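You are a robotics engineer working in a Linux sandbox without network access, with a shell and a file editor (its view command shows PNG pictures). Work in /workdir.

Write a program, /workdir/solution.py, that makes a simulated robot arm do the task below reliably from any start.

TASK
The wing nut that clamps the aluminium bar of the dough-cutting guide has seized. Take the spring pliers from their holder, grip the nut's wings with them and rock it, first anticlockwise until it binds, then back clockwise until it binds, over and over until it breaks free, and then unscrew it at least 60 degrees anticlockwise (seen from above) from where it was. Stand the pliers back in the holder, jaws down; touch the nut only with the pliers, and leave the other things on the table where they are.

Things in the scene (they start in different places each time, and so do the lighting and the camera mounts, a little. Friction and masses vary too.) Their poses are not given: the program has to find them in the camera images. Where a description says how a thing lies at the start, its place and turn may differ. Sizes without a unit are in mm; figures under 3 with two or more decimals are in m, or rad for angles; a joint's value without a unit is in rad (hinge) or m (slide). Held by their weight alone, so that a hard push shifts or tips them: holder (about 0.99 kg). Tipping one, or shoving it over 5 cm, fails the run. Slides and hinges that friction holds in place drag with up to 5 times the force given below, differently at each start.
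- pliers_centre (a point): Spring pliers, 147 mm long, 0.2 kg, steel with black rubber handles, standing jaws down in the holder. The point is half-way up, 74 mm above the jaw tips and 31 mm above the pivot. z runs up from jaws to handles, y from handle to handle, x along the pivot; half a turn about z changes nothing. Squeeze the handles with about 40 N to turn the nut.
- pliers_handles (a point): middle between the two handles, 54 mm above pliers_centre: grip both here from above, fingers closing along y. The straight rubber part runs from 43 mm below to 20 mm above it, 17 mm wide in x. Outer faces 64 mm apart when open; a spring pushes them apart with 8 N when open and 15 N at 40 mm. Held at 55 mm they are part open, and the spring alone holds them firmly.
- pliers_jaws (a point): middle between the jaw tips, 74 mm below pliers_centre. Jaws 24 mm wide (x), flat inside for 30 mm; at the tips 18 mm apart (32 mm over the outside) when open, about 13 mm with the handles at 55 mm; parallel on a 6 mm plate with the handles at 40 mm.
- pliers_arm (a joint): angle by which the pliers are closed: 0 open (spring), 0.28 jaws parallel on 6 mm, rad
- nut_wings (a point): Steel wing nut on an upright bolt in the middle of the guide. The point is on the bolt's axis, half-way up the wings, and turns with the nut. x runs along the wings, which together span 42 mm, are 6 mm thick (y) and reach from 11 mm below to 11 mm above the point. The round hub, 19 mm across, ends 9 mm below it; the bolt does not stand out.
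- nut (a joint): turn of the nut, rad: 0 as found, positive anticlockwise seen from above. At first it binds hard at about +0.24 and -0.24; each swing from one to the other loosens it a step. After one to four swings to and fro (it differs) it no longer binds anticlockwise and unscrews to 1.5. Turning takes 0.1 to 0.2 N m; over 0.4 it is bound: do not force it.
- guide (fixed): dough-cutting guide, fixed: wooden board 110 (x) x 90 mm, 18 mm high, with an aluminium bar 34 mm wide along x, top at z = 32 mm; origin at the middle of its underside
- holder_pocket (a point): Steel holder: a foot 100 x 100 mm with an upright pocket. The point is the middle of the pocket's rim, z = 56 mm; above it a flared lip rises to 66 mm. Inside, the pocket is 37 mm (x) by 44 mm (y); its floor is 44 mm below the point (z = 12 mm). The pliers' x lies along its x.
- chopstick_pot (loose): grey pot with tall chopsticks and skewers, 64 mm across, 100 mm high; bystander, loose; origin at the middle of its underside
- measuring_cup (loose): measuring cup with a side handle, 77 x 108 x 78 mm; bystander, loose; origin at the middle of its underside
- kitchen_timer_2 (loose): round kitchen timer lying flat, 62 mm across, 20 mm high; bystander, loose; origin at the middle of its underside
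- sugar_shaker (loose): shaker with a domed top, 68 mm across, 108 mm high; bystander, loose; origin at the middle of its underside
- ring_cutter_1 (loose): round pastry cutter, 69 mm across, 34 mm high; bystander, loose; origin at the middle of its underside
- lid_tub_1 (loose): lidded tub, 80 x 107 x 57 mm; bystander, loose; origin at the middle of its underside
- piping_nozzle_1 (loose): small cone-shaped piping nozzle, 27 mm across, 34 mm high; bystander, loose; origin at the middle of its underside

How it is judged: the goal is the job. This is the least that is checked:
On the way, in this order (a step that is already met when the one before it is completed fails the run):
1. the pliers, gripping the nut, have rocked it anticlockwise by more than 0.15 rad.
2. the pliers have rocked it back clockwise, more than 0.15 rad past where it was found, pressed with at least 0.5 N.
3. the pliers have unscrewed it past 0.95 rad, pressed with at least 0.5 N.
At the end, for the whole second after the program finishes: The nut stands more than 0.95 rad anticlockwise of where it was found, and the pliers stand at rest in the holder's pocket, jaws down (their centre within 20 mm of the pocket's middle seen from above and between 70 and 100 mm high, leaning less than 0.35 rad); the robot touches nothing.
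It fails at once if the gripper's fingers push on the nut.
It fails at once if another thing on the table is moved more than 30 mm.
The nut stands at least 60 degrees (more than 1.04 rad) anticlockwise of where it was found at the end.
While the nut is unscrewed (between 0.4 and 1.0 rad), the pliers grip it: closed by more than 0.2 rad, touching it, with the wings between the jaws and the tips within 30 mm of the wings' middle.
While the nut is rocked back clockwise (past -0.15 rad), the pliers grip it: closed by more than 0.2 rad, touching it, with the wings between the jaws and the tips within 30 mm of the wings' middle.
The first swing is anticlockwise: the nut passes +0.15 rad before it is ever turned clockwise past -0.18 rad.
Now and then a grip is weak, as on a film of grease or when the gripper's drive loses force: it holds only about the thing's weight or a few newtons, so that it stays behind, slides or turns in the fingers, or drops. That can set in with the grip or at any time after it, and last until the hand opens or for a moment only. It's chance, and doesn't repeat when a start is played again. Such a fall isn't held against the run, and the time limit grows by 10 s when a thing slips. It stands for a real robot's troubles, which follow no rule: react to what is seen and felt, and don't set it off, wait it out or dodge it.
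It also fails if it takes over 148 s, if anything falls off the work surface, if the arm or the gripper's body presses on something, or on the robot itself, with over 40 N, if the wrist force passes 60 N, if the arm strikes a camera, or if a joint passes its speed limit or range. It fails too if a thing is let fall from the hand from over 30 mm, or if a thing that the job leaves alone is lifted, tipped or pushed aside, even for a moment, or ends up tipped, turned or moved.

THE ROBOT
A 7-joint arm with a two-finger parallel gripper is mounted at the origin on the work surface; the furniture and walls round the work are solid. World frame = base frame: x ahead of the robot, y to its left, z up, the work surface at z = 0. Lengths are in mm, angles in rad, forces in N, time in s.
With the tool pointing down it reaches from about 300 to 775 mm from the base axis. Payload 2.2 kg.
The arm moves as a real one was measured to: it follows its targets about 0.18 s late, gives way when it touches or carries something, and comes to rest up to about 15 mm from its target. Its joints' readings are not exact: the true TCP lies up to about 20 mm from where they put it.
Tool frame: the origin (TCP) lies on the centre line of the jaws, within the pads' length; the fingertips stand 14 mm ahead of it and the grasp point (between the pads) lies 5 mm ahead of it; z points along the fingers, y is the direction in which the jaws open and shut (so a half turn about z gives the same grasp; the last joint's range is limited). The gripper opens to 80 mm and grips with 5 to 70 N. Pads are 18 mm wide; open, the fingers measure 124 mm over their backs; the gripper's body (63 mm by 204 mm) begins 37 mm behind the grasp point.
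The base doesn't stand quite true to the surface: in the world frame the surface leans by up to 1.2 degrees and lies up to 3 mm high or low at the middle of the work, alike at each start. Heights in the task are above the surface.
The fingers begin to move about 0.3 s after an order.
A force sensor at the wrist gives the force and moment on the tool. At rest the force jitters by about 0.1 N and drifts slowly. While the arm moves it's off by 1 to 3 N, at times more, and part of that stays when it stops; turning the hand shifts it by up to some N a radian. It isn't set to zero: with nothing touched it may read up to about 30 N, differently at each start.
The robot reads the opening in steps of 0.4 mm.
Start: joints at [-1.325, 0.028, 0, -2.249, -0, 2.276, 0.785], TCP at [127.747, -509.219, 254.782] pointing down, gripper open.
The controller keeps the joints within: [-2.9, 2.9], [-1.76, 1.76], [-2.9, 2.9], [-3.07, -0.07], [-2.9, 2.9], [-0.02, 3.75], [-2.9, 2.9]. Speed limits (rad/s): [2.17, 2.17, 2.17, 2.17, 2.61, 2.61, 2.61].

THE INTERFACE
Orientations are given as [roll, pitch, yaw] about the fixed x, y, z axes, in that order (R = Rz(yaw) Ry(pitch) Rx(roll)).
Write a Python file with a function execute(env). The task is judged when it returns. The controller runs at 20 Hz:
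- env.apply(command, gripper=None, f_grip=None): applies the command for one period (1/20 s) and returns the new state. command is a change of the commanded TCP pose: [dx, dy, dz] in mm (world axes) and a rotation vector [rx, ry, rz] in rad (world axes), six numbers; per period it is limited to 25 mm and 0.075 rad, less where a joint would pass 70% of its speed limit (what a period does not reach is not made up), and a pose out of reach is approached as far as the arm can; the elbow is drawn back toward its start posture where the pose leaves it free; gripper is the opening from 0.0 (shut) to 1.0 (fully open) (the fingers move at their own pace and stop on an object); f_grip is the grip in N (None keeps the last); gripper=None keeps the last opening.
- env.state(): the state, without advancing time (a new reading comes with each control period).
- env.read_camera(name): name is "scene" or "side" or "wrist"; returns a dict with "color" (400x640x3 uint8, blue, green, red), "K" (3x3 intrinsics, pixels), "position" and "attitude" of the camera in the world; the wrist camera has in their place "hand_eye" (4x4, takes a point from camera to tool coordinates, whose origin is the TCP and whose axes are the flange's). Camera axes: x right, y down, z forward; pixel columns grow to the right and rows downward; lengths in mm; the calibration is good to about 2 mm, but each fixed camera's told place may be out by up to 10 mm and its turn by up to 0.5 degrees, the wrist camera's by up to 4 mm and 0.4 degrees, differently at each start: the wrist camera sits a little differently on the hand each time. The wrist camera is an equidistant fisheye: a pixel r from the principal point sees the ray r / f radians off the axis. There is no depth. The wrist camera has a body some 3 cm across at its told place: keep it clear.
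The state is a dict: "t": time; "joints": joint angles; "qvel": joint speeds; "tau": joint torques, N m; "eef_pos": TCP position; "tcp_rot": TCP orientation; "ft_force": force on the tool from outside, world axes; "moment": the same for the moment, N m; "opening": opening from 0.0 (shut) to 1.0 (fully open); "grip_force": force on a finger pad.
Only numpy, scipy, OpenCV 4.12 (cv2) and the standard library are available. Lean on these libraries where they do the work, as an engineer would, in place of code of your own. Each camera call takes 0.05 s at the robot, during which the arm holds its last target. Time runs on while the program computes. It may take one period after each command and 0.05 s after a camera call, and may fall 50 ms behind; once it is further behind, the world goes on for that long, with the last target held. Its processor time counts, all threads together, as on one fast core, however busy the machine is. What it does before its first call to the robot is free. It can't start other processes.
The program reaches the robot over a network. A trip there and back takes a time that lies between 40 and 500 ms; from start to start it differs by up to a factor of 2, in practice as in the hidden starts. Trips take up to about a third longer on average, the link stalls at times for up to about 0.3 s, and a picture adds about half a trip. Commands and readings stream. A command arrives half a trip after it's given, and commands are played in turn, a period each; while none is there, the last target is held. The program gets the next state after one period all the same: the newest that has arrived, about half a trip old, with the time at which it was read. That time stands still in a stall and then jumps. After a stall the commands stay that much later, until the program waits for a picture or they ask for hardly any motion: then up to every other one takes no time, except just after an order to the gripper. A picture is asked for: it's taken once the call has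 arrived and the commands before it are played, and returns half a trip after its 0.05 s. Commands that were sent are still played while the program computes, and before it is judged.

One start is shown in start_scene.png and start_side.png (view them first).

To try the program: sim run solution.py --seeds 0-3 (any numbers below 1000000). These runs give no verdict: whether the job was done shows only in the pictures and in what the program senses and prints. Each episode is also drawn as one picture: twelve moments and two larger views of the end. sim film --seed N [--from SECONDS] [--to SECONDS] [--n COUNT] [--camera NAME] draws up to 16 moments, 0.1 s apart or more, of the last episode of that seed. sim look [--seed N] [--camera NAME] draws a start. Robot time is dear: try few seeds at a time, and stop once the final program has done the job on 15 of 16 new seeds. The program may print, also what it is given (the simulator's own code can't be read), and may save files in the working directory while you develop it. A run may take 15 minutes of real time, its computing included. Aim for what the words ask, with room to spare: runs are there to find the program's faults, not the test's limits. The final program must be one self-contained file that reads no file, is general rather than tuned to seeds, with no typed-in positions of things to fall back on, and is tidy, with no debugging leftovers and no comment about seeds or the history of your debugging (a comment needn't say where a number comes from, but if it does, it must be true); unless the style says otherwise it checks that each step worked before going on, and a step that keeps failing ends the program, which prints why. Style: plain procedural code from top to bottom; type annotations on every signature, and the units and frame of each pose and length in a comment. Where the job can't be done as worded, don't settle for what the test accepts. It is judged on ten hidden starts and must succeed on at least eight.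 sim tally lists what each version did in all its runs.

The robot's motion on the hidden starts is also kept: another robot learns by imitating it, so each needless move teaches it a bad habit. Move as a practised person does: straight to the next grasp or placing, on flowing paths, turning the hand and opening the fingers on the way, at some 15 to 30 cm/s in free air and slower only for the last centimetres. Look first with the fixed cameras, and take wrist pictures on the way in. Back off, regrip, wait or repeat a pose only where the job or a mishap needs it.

View /workdir/start_scene.png

View /workdir/start_side.png

```bash
cd /workdir; ls -la; sim --help; sim run --help; sim look --help; sim film --help; nproc; python3 --version
```

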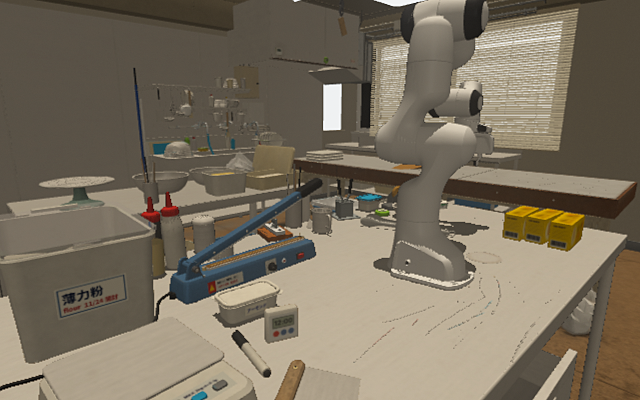

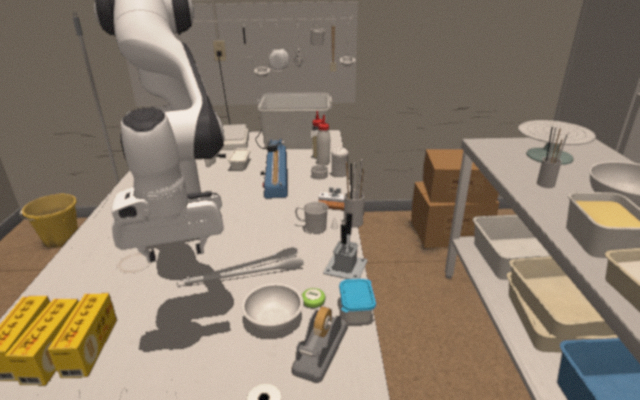

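```text
total 760
drwxr-xr-x  3 agent agent   4096 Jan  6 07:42 .
drwxr-xr-x 23 root  root    4096 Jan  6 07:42 ..
drwxr-xr-x  2 agent agent   4096 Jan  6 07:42 pics
-rw-r--r--  1 agent agent 357437 Jan  1  1970 start_scene.png
-rw-r--r--  1 agent agent 404465 Jan  1  1970 start_side.png
usage: sim [-h] {run,look,film,tally} ...

positional arguments:
  {run,look,film,tally}

options:
  -h, --help            show this help message and exit
usage: sim run [-h] [--seeds SEEDS] [--film] program

positional arguments:
  program

options:
  -h, --help     show this help message and exit
  --seeds SEEDS
  --film
usage: sim look [-h] [--seed SEED] [--camera CAMERA]

options:
  -h, --help       show this help message and exit
  --seed SEED
  --camera CAMERA
usage: sim film [-h] [--seed SEED] [--from START] [--to STOP] [--n N]
                [--camera CAMERA]

options:
  -h, --help       show this help message and exit
  --seed SEED
  --from START
  --to STOP
  --n N
  --camera CAMERA
4
Python 3.13.15
```

```bash
cd /workdir; ls pics; for s in 0 1 2; do for c in scene side wrist; do sim look --seed $s --camera $c; done; done; ls pics; sim tally; python3 -c "import matplotlib; print(1)"; pip list 2>/dev/null
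```

```text
picture: /workdir/pics/look_1.png
picture: /workdir/pics/look_2.png
picture: /workdir/pics/look_3.png
picture: /workdir/pics/look_4.png
picture: /workdir/pics/look_5.png
picture: /workdir/pics/look_6.png
picture: /workdir/pics/look_7.png
picture: /workdir/pics/look_8.png
picture: /workdir/pics/look_9.png
look_1.png
look_2.png
look_3.png
look_4.png
look_5.png
look_6.png
look_7.png
look_8.png
look_9.png
no runs yet
Traceback (most recent call last):
  File "<string>", line 1, in <module>
    import matplotlib; print(1)
    ^^^^^^^^^^^^^^^^^
ModuleNotFoundError: No module named 'matplotlib'
```

```bash
cd /workdir; python3 -c "
import cv2,numpy as np
im=[cv2.imread(f'pics/look_{i}.png') for i in range(1,10)]
print([i.shape for i in im])
cv2.imwrite('m.png',np.vstack([np.hstack(im[i*3:i*3+3]) for i in range(3)]))"
```

View /workdir/m.png

```text
[(400, 640, 3), (400, 640, 3), (400, 640, 3), (400, 640, 3), (400, 640, 3), (400, 640, 3), (400, 640, 3), (400, 640, 3), (400, 640, 3)]
```

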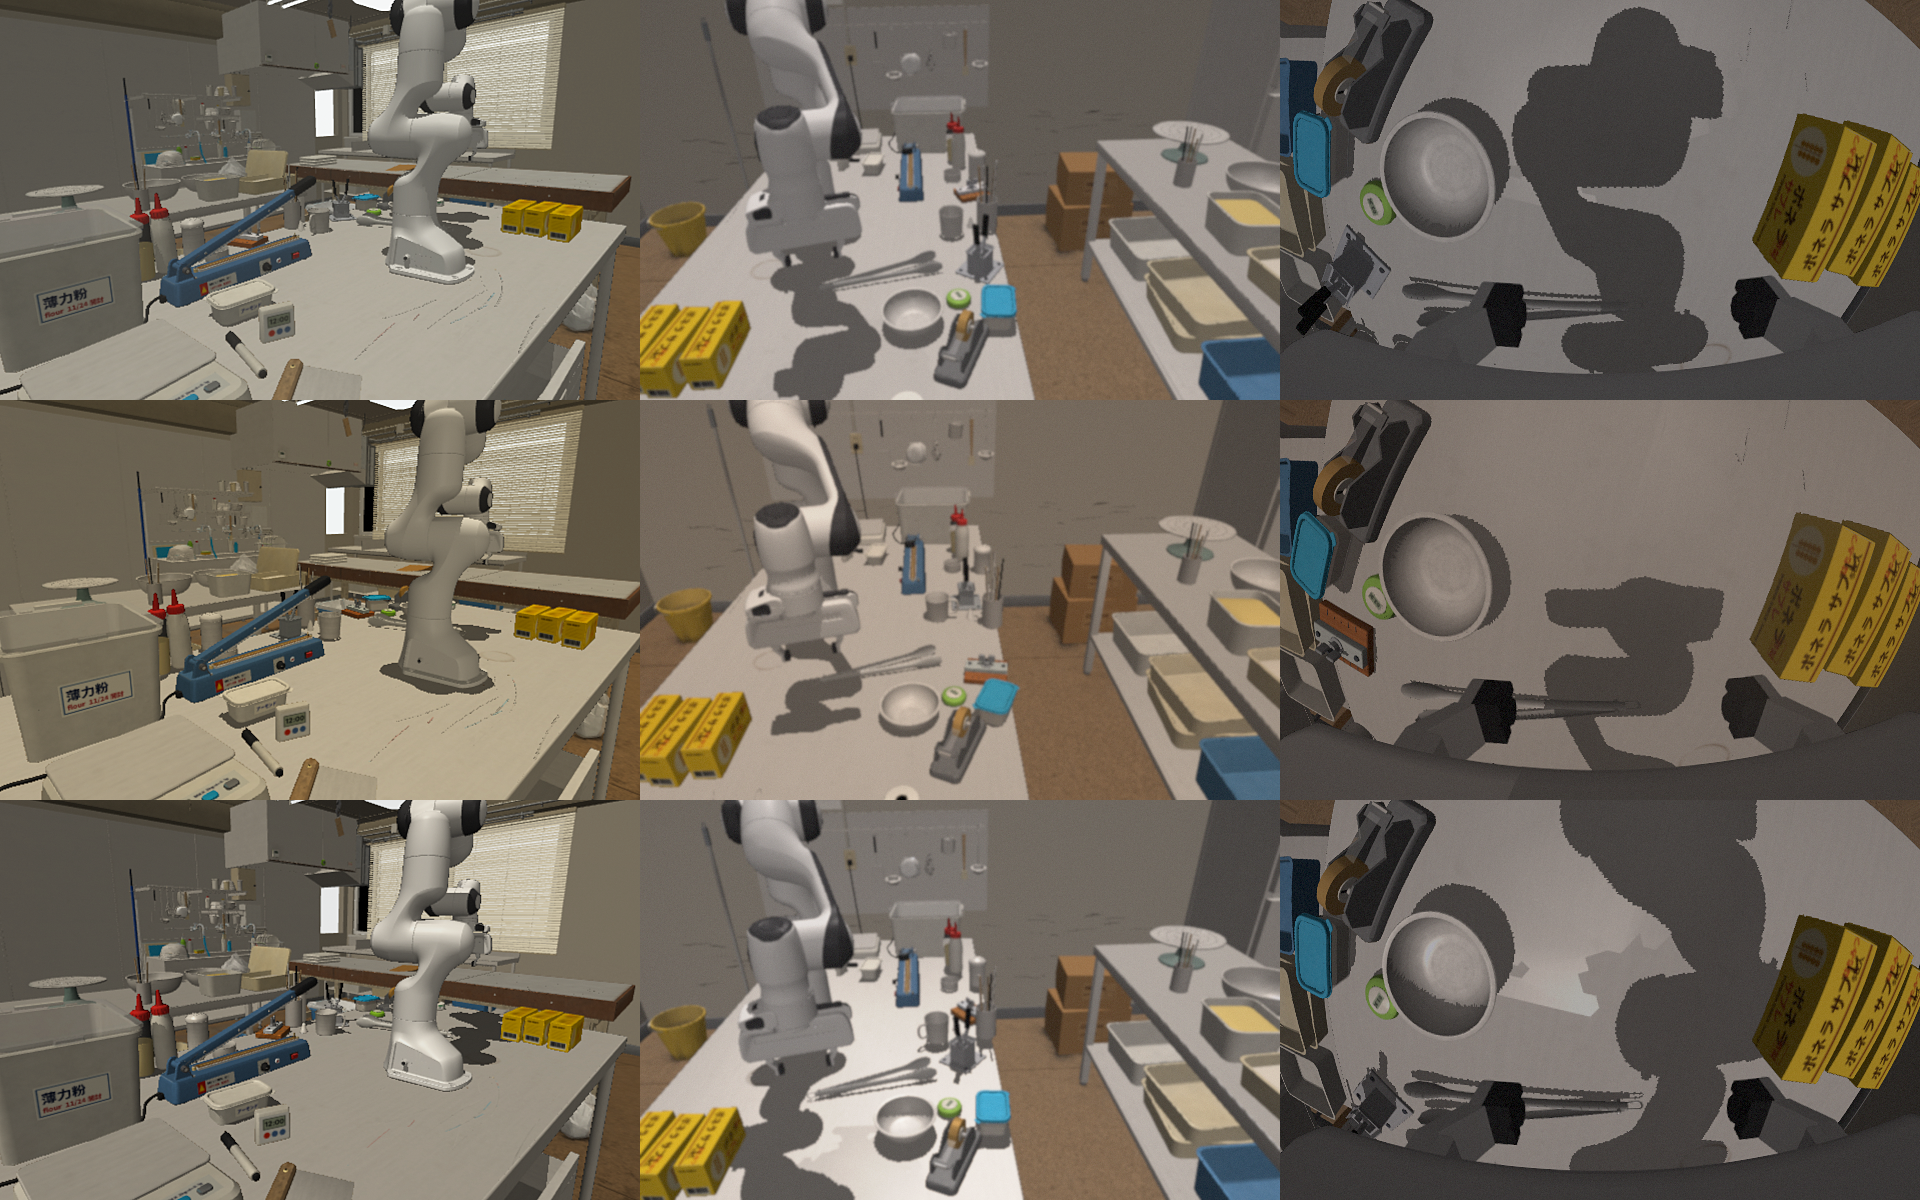

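```bash
cd /workdir; for s in $(seq 3 22); do sim look --seed $s --camera side; done >/dev/null; python3 -c "
import cv2,numpy as np
im=[cv2.resize(cv2.imread(f'pics/look_{i}.png')[120:340,250:410],None,fx=2.4,fy=2.4,interpolation=cv2.INTER_CUBIC) for i in range(10,30)]
cv2.imwrite('m.png',np.vstack([np.hstack(im[i*5:i*5+5]) for i in range(2)]))
cv2.imwrite('m2.png',np.vstack([np.hstack(im[i*5:i*5+5]) for i in range(2,4)]))"
cat > p0.py <<'E'
import numpy as np, pickle, time
def execute(env):
    s=env.state(); print(s)
    d={}
    for n in ('scene','side','wrist'):
        c=env.read_camera(n); d[n]=c
        print(n,{k:v for k,v in c.items() if k!='color'}, env.state()['t'])
    pickle.dump(d,open('/workdir/c0.pkl','wb'))
    print([a for a in dir(env)])
E
sim run p0.py --seeds 0
```

View /workdir/m.png

View /workdir/m2.png

```text
seed 0: ran (3.84 s)
  peaks (forces smoothed over 0.04 s; joint_speed as a share of its limit): {'wrist_N': 0.08, 'joint_speed': 0.0}
  printed:
    {'t': 0.0, 'joints': array([-1.32511800e+00,  2.64288941e-02,  1.44671849e-04, -2.24821490e+00,
           -1.13361410e-07,  2.27621396e+00,  7.85443944e-01]), 'qvel': array([-1.61852231e-03, -6.11892251e-04, -1.40574802e-03,  1.70772515e-05,
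            8.96746844e-04,  2.22814487e-03,  1.63105849e-04]), 'tau': array([  0.15346419, -29.47229043,   0.23132925,  20.36072472,
             0.45973533,   2.15680597,   0.17507673]), 'eef_pos': array([ 127.829648  , -509.48887836,  255.63471378]), 'tcp_rot': array([-3.14158884e+00, -1.57016190e-03, -1.32502025e+00]), 'ft_force': array([ 2.53036237,  4.54551106, -7.59345517]), 'moment': array([ 0.14932708, -0.01267526,  0.04087663]), 'grip_force': 0.0, 'opening': 1.0000869565217392}
    scene {'K': array([[386.0172137 ,   0.        , 316.86955841],
           [  0.        , 386.0172137 , 201.19158991],
           [  0.        ,   0.        ,   1.        ]]), 'position': array([-524.78393734,  860.16677172,  360.47327722]), 'attitude': array([-1.76748427,  0.01239184, -2.35380411])} 0.5583
    side {'K': array([[437.65913897,   0.        , 317.76165075],
           [  0.        , 437.65913897, 200.96578094],
           [  0.        ,   0.        ,   1.        ]]), 'position': array([  393.5851497 , -1204.73641837,   732.7369905 ]), 'attitude': array([-2.06971779,  0.02287401, -0.04372553])} 1.45
    wrist {'K': array([[309.70691629,   0.        , 321.13544566],
           [  0.        , 309.70691629, 194.86586128],
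           [  0.        ,   0.        ,   1.        ]]), 'hand_eye': array([[ 3.32692705e-04, -9.46433442e-01, -3.22898792e-01,
             6.93955093e+01],
           [ 9.99999661e-01,  7.18362250e-05,  8.19775090e-04,
            -1.02667333e+01],
           [-7.52666730e-04, -3.22898955e-01,  9.46433145e-01,
            -7.76133008e+01],
           [ 0.00000000e+00,  0.00000000e+00,  0.00000000e+00,
             1.00000000e+00]])} 2.25
    ['IKError', '__class__', '__delattr__', '__dict__', '__dir__', '__doc__', '__eq__', '__format__', '__ge__', '__getattribute__', '__getstate__', '__gt__', '__hash__', '__init__', '__init_subclass__', '__le__', '__lt__', '__module__', '__ne__', '__new__', '__reduce__', '__reduce_ex__', '__repr__', '__setattr__', '__sizeof__', '__str__', '__subclasshook__', '__weakref__', 'apply', 'read_camera', 'state']
1 run
```

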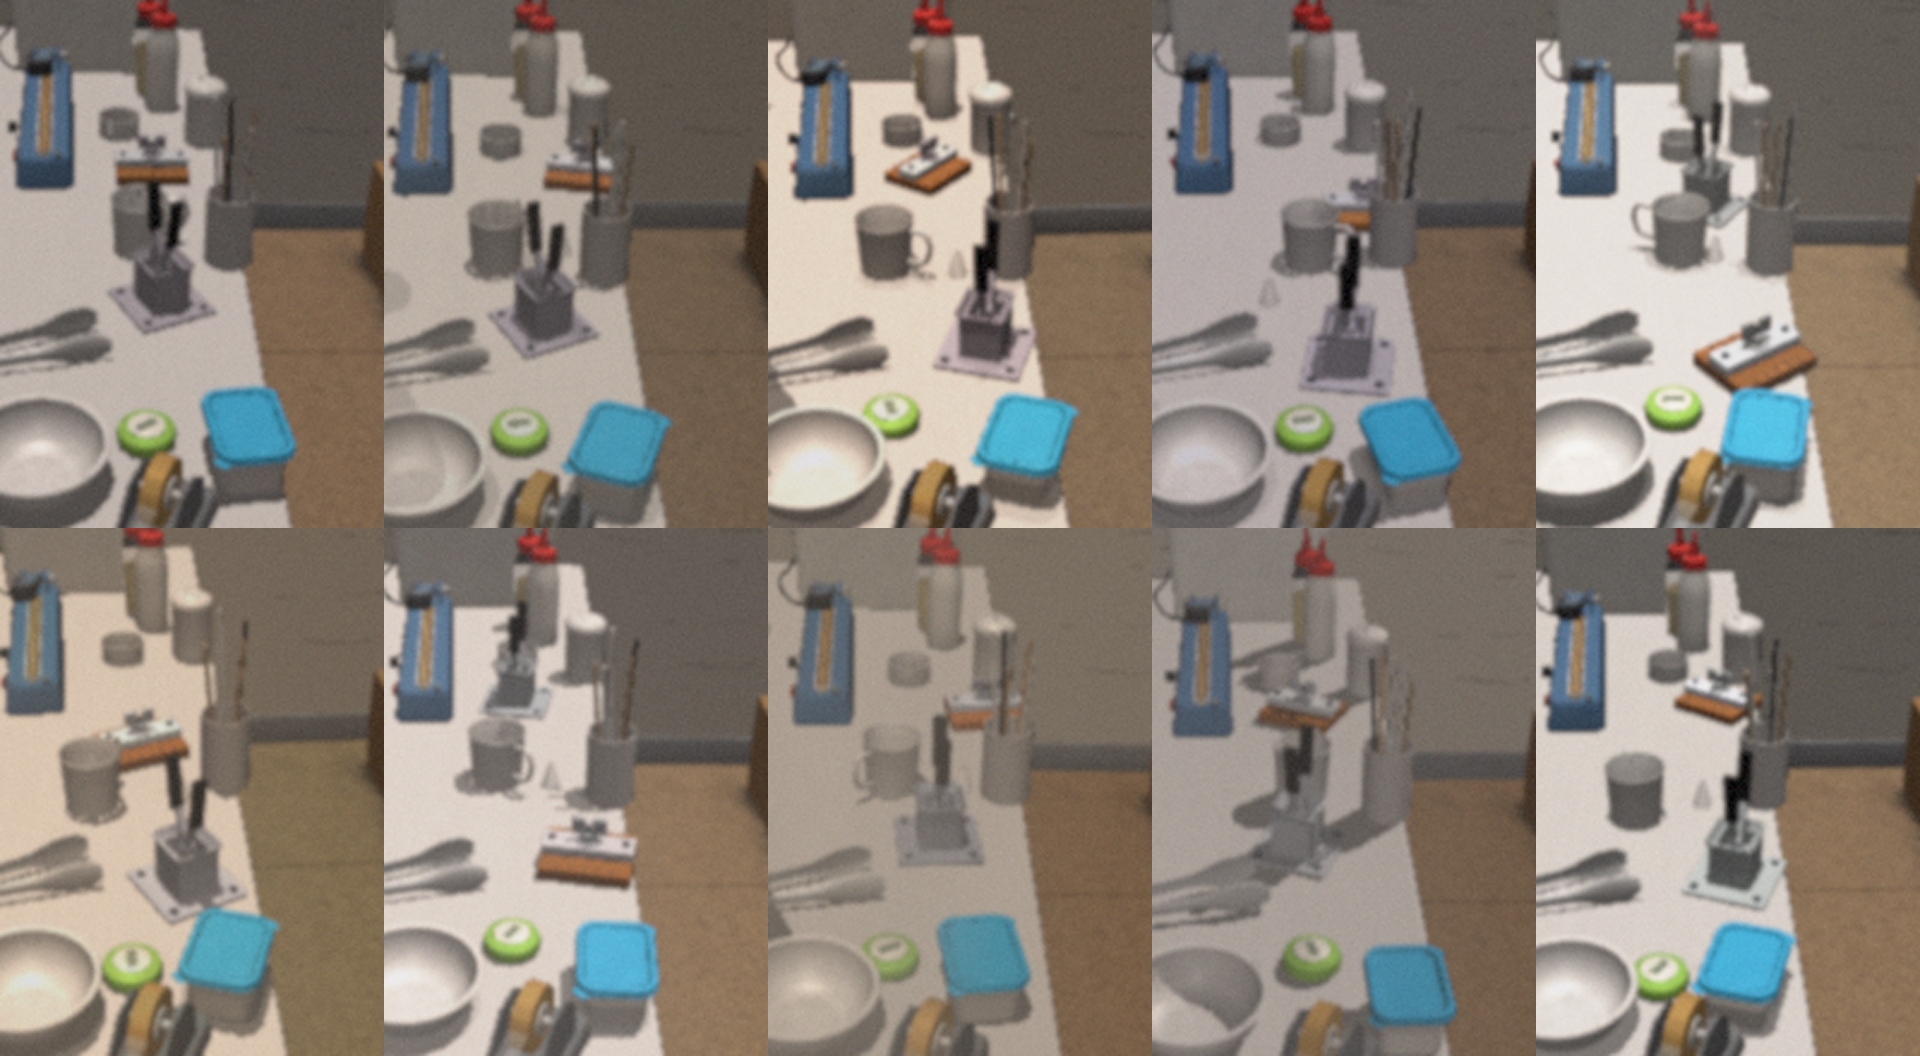

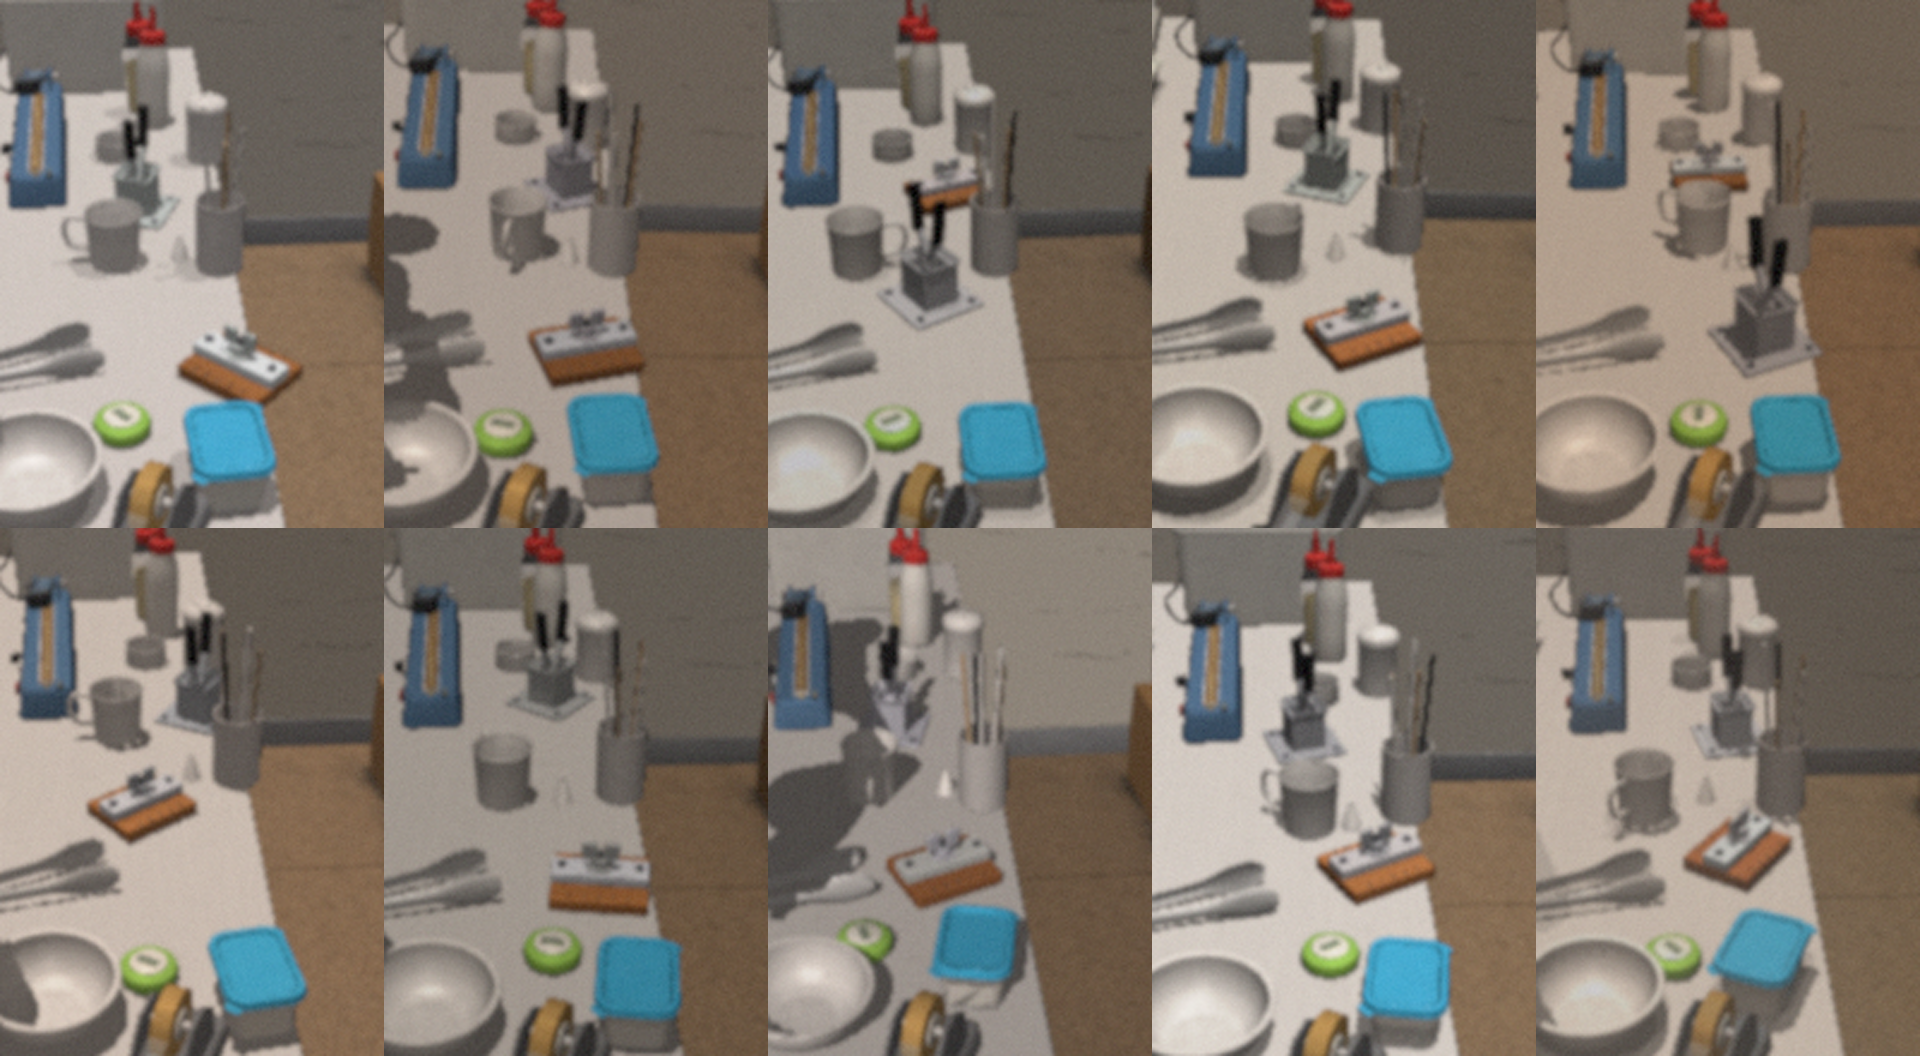

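```bash
cd /workdir; cat > g.py <<'E'
import pickle,numpy as np,cv2
from scipy.spatial.transform import Rotation as Ro
d=pickle.load(open('c0.pkl','rb'));c=d['side']
R=Ro.from_euler('xyz',c['attitude']).as_matrix()
def bp(u,v,z):
    r=R@np.linalg.solve(c['K'],[u,v,1]);return c['position']+r*(z-c['position'][2])/r[2]
# top view
xs=np.arange(0,800,1.);ys=np.arange(600,-700,-1.)
X,Y=np.meshgrid(xs,ys);P=np.stack([X,Y,0*X+10],-1)
q=(P-c['position'])@R@c['K'].T;q=(q[...,:2]/q[...,2:]).astype('f4')
im=cv2.remap(c['color'],q[...,0],q[...,1],cv2.INTER_CUBIC)
for x in range(0,800,100): cv2.line(im,(x,0),(x,1300),(0,255,0),1);cv2.putText(im,str(x),(x,20),0,.5,(0,0,255))
for y in range(-600,600,100): cv2.line(im,(0,600-y),(800,600-y),(0,255,0),1);cv2.putText(im,str(y),(0,600-y),0,.5,(0,0,255))
cv2.imwrite('m.png',im)
E
python3 g.py
```

View /workdir/m.png

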